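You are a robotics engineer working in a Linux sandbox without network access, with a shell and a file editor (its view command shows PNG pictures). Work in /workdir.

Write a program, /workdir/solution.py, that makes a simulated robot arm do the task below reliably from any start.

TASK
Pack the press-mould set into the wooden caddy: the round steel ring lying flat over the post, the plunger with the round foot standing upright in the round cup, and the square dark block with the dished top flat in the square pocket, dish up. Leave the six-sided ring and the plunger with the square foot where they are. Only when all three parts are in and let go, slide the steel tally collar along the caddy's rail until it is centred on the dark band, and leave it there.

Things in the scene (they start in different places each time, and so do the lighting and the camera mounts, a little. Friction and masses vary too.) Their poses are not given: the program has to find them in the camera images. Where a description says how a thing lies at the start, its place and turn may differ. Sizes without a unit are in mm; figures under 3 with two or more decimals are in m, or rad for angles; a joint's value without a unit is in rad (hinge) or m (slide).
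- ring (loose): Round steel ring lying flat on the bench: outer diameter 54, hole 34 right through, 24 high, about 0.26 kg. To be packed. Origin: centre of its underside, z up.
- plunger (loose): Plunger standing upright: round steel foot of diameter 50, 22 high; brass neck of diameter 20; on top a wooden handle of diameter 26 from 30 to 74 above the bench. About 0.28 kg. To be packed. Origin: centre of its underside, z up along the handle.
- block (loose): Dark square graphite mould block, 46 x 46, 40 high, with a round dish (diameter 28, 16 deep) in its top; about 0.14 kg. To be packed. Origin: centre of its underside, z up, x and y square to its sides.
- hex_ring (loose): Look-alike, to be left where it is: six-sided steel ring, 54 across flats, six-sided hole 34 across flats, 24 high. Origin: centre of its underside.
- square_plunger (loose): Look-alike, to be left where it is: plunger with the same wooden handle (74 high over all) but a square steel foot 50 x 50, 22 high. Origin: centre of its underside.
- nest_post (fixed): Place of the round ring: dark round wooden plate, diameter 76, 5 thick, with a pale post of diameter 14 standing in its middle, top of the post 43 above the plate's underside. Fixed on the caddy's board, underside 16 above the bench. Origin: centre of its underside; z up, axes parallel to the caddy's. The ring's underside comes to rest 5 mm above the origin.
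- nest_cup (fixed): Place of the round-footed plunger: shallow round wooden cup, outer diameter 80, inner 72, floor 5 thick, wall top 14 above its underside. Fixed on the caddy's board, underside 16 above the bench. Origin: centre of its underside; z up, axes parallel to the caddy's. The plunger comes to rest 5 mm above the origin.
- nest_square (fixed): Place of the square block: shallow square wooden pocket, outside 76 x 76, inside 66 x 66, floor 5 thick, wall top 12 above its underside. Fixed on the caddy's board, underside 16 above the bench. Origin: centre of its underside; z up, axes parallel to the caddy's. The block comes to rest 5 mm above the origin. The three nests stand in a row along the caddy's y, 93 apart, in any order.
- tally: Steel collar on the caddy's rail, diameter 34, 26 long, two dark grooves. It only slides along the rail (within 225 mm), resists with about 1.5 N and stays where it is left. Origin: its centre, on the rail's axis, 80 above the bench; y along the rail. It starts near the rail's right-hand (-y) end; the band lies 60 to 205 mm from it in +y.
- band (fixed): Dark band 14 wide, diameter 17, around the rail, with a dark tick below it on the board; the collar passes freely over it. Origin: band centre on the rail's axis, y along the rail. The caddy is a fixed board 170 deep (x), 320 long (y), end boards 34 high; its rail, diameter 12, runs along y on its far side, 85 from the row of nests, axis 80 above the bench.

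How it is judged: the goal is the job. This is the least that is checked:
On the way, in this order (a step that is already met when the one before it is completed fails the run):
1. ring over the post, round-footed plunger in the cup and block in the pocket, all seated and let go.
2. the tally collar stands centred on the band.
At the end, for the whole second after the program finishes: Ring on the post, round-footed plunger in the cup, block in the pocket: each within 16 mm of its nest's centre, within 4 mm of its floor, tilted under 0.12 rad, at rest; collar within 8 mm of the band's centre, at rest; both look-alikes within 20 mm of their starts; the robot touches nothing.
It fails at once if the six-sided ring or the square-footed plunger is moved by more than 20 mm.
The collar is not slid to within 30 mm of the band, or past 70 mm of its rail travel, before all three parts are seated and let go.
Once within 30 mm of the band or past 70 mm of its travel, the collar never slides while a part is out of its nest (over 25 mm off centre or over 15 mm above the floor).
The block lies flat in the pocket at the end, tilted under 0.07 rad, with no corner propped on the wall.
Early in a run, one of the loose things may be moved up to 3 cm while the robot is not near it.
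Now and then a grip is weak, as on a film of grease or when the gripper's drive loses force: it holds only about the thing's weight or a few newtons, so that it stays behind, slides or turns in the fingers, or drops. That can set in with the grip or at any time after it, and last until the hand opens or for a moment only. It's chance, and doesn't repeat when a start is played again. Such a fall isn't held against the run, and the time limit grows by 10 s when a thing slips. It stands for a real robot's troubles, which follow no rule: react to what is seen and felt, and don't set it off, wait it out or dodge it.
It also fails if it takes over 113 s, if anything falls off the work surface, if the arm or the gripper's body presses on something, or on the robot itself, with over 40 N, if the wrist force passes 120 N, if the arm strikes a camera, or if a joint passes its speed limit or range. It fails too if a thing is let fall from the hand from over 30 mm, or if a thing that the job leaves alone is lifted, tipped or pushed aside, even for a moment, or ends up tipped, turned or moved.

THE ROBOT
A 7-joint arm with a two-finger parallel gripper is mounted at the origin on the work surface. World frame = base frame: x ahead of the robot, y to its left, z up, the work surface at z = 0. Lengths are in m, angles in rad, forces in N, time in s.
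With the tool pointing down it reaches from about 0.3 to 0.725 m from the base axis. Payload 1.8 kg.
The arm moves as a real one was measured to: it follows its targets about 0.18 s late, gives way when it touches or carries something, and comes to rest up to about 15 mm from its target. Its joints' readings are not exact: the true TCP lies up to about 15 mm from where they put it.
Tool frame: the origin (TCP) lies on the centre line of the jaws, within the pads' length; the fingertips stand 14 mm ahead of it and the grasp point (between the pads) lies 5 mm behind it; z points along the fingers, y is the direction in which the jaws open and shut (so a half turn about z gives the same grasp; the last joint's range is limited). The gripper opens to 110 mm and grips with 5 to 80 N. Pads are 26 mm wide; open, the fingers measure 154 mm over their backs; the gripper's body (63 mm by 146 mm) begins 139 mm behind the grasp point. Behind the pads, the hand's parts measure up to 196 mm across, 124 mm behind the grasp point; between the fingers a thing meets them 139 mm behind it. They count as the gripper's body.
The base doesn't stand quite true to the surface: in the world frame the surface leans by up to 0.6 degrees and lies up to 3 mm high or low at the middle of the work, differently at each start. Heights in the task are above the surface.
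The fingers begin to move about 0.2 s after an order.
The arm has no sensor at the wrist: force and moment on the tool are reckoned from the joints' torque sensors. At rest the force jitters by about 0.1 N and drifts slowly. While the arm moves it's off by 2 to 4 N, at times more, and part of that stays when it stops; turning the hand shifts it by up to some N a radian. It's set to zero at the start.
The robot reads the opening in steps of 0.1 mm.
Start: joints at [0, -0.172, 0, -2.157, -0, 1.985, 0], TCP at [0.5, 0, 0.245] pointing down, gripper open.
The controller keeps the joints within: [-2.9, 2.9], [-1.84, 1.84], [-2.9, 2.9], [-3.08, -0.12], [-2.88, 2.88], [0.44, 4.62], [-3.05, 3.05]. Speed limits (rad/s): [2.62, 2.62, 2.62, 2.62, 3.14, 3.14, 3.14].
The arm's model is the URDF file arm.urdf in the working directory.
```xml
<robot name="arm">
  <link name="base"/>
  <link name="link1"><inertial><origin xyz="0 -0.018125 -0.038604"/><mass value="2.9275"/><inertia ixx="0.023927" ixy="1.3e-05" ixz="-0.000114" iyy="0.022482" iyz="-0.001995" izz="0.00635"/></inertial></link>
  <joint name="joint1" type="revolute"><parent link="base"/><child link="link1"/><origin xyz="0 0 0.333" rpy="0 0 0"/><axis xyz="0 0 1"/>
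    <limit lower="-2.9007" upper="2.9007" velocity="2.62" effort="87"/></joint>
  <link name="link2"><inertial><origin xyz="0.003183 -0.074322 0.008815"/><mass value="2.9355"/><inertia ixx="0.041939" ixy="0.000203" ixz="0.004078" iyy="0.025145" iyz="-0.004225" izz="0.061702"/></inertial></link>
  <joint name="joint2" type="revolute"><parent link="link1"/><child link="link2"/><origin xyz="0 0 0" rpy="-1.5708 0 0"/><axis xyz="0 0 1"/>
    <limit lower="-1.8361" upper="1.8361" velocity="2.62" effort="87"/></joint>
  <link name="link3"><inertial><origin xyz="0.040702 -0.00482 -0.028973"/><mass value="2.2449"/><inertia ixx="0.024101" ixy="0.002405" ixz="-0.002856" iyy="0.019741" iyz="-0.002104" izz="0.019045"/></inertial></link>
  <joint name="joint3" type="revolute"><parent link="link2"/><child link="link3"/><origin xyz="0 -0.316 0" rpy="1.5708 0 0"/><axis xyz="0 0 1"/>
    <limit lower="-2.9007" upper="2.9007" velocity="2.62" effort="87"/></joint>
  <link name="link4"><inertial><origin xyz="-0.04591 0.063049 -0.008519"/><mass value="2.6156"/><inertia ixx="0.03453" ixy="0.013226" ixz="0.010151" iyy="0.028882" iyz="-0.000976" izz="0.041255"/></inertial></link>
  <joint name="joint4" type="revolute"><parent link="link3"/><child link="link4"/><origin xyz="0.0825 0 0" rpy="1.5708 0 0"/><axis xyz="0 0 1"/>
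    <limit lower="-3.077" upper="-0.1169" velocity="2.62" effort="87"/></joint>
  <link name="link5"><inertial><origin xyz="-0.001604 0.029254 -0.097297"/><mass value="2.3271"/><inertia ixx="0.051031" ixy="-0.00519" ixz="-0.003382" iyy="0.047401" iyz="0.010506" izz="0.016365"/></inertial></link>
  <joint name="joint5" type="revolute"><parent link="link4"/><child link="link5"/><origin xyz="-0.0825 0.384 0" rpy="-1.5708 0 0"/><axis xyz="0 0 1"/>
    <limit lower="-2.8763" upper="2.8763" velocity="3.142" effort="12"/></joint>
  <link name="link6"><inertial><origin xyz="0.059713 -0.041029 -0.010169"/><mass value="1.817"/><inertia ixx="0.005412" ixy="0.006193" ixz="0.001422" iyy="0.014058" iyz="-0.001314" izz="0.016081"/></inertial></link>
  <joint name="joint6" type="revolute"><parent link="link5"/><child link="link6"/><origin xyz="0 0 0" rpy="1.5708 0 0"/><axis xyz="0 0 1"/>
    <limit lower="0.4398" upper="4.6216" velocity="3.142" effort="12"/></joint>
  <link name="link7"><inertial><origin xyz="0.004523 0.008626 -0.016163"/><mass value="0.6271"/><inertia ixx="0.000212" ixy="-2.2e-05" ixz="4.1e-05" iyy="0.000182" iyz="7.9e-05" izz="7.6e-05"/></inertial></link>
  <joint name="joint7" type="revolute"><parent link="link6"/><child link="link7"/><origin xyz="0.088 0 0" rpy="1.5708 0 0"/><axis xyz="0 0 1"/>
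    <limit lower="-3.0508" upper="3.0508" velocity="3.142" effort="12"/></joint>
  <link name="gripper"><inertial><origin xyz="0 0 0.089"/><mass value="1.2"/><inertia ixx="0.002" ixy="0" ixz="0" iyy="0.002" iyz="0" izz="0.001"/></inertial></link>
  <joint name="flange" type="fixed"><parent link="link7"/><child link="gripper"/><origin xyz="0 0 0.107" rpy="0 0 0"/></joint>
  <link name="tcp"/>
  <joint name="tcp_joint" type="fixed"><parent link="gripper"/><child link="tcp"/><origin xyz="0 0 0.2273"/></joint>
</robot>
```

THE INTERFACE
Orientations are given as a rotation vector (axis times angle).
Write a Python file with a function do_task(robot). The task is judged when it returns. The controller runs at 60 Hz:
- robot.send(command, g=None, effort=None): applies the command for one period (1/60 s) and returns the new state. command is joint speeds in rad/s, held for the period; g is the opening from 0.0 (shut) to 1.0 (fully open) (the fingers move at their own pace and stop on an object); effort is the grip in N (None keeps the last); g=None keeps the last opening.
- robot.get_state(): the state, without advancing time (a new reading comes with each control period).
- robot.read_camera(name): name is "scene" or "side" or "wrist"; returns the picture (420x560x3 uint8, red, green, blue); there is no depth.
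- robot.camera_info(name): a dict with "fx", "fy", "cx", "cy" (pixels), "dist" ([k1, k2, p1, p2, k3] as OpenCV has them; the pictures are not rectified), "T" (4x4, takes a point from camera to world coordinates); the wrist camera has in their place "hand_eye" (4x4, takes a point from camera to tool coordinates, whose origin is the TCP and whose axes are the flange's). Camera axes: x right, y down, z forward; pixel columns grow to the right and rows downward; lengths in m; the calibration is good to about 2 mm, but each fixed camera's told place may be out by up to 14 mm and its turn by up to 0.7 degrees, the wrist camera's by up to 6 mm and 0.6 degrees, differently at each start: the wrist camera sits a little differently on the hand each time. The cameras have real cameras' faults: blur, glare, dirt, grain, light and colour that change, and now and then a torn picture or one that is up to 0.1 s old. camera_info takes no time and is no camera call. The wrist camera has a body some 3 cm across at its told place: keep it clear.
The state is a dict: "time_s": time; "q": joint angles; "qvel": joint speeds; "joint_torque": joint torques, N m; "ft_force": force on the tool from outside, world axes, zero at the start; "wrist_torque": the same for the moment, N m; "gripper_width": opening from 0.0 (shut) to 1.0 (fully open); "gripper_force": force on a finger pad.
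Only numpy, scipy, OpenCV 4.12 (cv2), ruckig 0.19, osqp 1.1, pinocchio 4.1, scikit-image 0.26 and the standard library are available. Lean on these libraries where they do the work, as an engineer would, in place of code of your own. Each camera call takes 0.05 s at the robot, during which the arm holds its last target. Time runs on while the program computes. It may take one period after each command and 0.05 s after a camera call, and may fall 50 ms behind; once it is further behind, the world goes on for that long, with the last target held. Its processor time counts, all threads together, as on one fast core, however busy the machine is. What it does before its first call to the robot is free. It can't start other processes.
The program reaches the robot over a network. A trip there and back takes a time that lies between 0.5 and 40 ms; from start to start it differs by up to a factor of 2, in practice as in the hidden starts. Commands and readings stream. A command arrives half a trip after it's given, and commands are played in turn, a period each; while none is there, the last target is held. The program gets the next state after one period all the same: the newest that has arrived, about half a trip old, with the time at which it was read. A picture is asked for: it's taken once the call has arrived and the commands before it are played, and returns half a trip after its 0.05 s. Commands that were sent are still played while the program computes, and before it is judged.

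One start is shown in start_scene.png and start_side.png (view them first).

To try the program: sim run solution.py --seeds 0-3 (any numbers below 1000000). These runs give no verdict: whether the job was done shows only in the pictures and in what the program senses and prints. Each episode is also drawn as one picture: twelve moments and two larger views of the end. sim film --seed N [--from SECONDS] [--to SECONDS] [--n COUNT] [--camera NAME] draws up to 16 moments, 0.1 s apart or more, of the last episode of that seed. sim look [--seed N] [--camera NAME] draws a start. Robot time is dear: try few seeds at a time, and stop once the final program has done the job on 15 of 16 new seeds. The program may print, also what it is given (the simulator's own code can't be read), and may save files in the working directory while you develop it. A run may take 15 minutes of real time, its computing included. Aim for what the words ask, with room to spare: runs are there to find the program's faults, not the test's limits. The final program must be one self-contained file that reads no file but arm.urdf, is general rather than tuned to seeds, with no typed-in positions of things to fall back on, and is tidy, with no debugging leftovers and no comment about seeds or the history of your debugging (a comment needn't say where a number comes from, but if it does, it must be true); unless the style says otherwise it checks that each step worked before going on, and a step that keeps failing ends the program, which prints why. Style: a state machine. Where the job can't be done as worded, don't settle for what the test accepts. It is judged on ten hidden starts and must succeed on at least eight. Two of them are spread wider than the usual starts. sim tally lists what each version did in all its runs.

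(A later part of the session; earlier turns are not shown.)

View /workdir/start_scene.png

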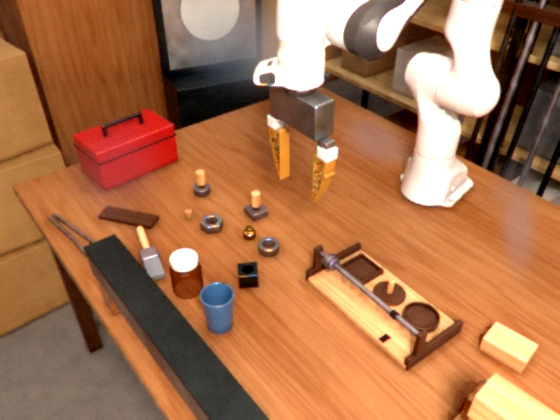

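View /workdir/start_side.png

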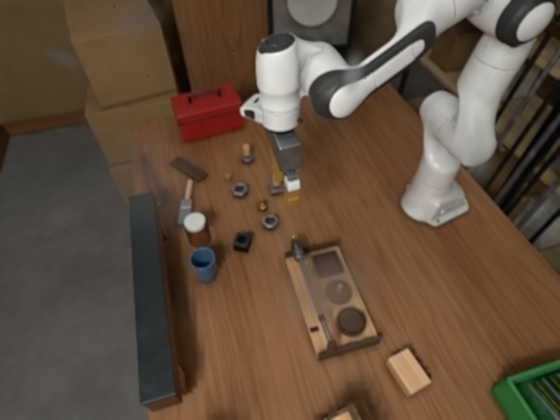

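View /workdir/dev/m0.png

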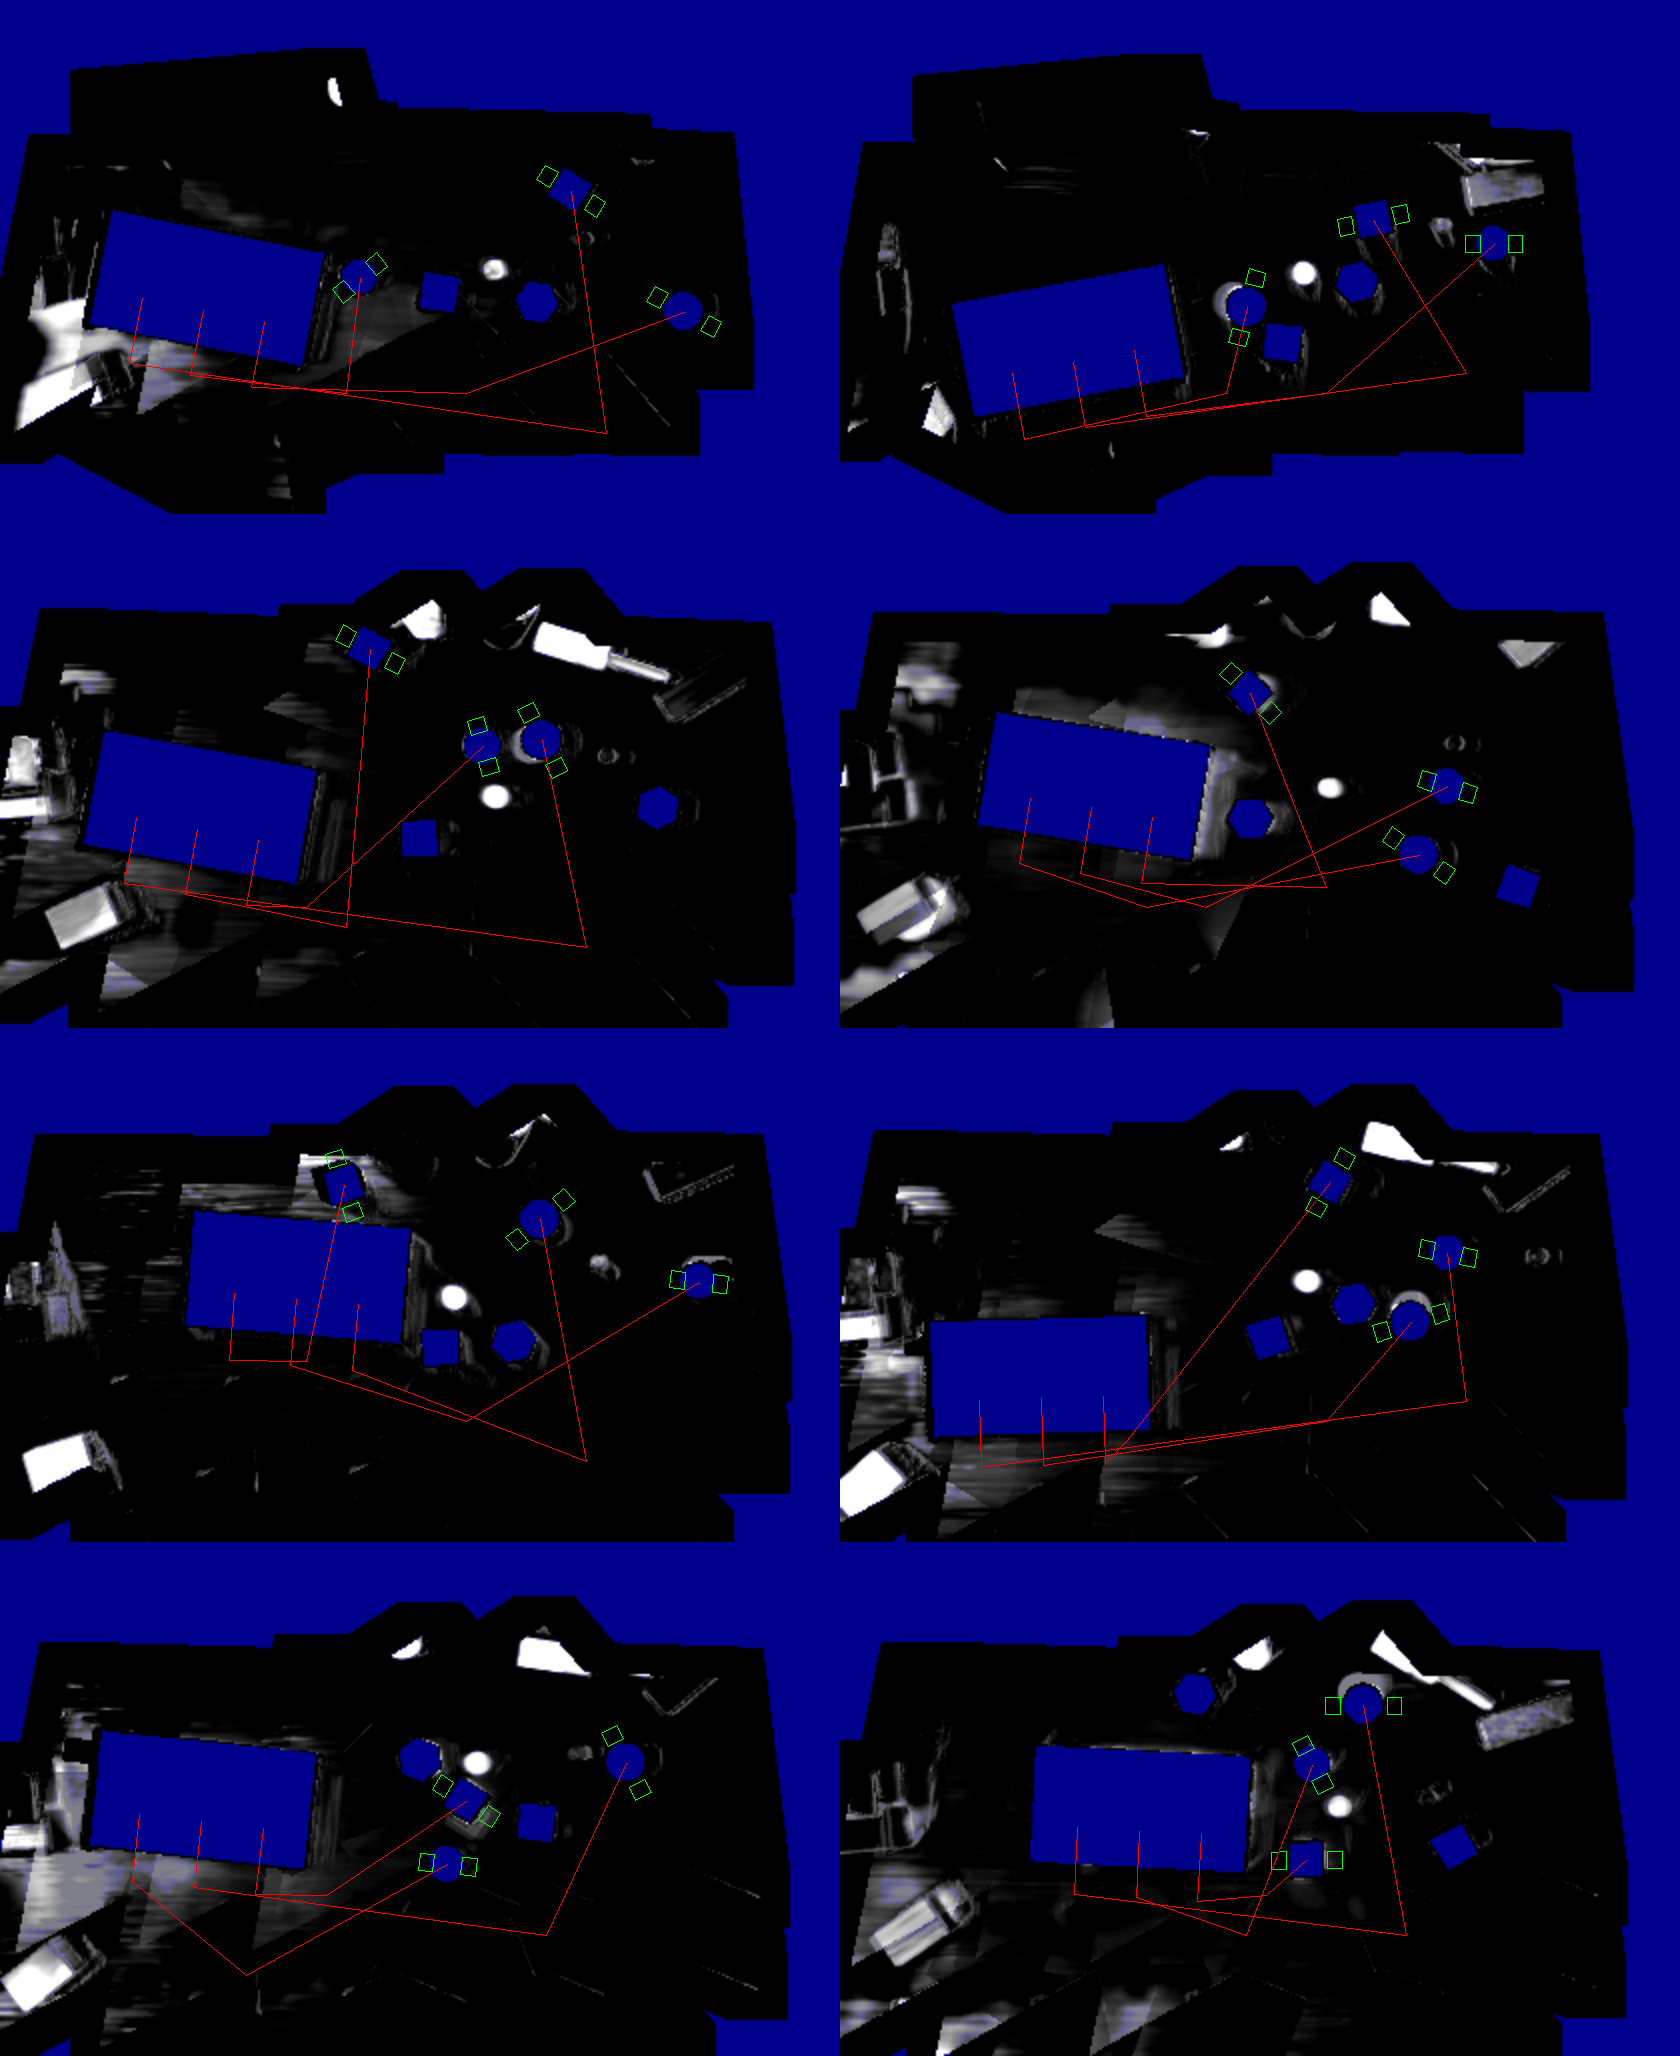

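```bash
cd /workdir; python3 - <<'EOF'
p='dev/src/3_vision.py';s=open(p).read()
s=s.replace("""        return np.clip(np.clip(tinted, 0, 1) + 0.4 * np.clip(across / 0.04 - 0.6, 0, 1), 0, 1).astype(np.float32)
""","""        edged = np.clip(cv2.GaussianBlur(across, (0, 0), 1.0) / 0.02 - 0.9, 0, 1) * cv2.erode(self.clear, None)
        enclosed = cv2.morphologyEx(edged, cv2.MORPH_CLOSE, cv2.getStructuringElement(cv2.MORPH_ELLIPSE, (19, 19)))
        unshaded = np.clip(light / 0.12 + 1.3, 0, 1)
        return enclosed * np.maximum(0.2 + 0.6 * unshaded, np.clip(tinted, 0, 1))
""")
s=s.replace("[light / 0.25, -red / 0.2, red / 0.45, green / 0.06]","[-red / 0.2, red / 0.45, green / 0.06]")
s=s.replace('''how unlike bare bench it is, by its colour and by edges across the grain."""''','''how likely it is a thing. Edges across the grain bound it, and it is no shadow."""''')
open(p,'w').write(s)
s=open('dev/t6.py').read()
s=s.replace("    for v in vs: w.note","""    for v,cp in sights:
        p=cp@frame([RAIL_X,w.collar_y,RAIL_Z]); u=(v.project(p[:3,3])*4).astype(int); im=cv2.copyMakeBorder(draw(v,[(COLLAR,p)],4),999,999,999,999,0); cs.append(im[u[1]+899:u[1]+1099,u[0]+899:u[0]+1099])
        p=cp@frame([RAIL_X,w.band_y,RAIL_Z]); u=(v.project(p[:3,3])*3).astype(int); im=cv2.copyMakeBorder(draw(v,[(BAND,p)],3),999,999,999,999,0); cs.append(im[u[1]+899:u[1]+1099,u[0]+899:u[0]+1099])
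    for v in vs: w.note""").replace("ims=[]","ims=[];cs=[]")+"tile(cs,6,'dev/m1.png')\n"
open('dev/t6.py','w').write(s)
EOF
python3 dev/t6.py >/dev/null
```

View /workdir/dev/m0.png

View /workdir/dev/m1.png

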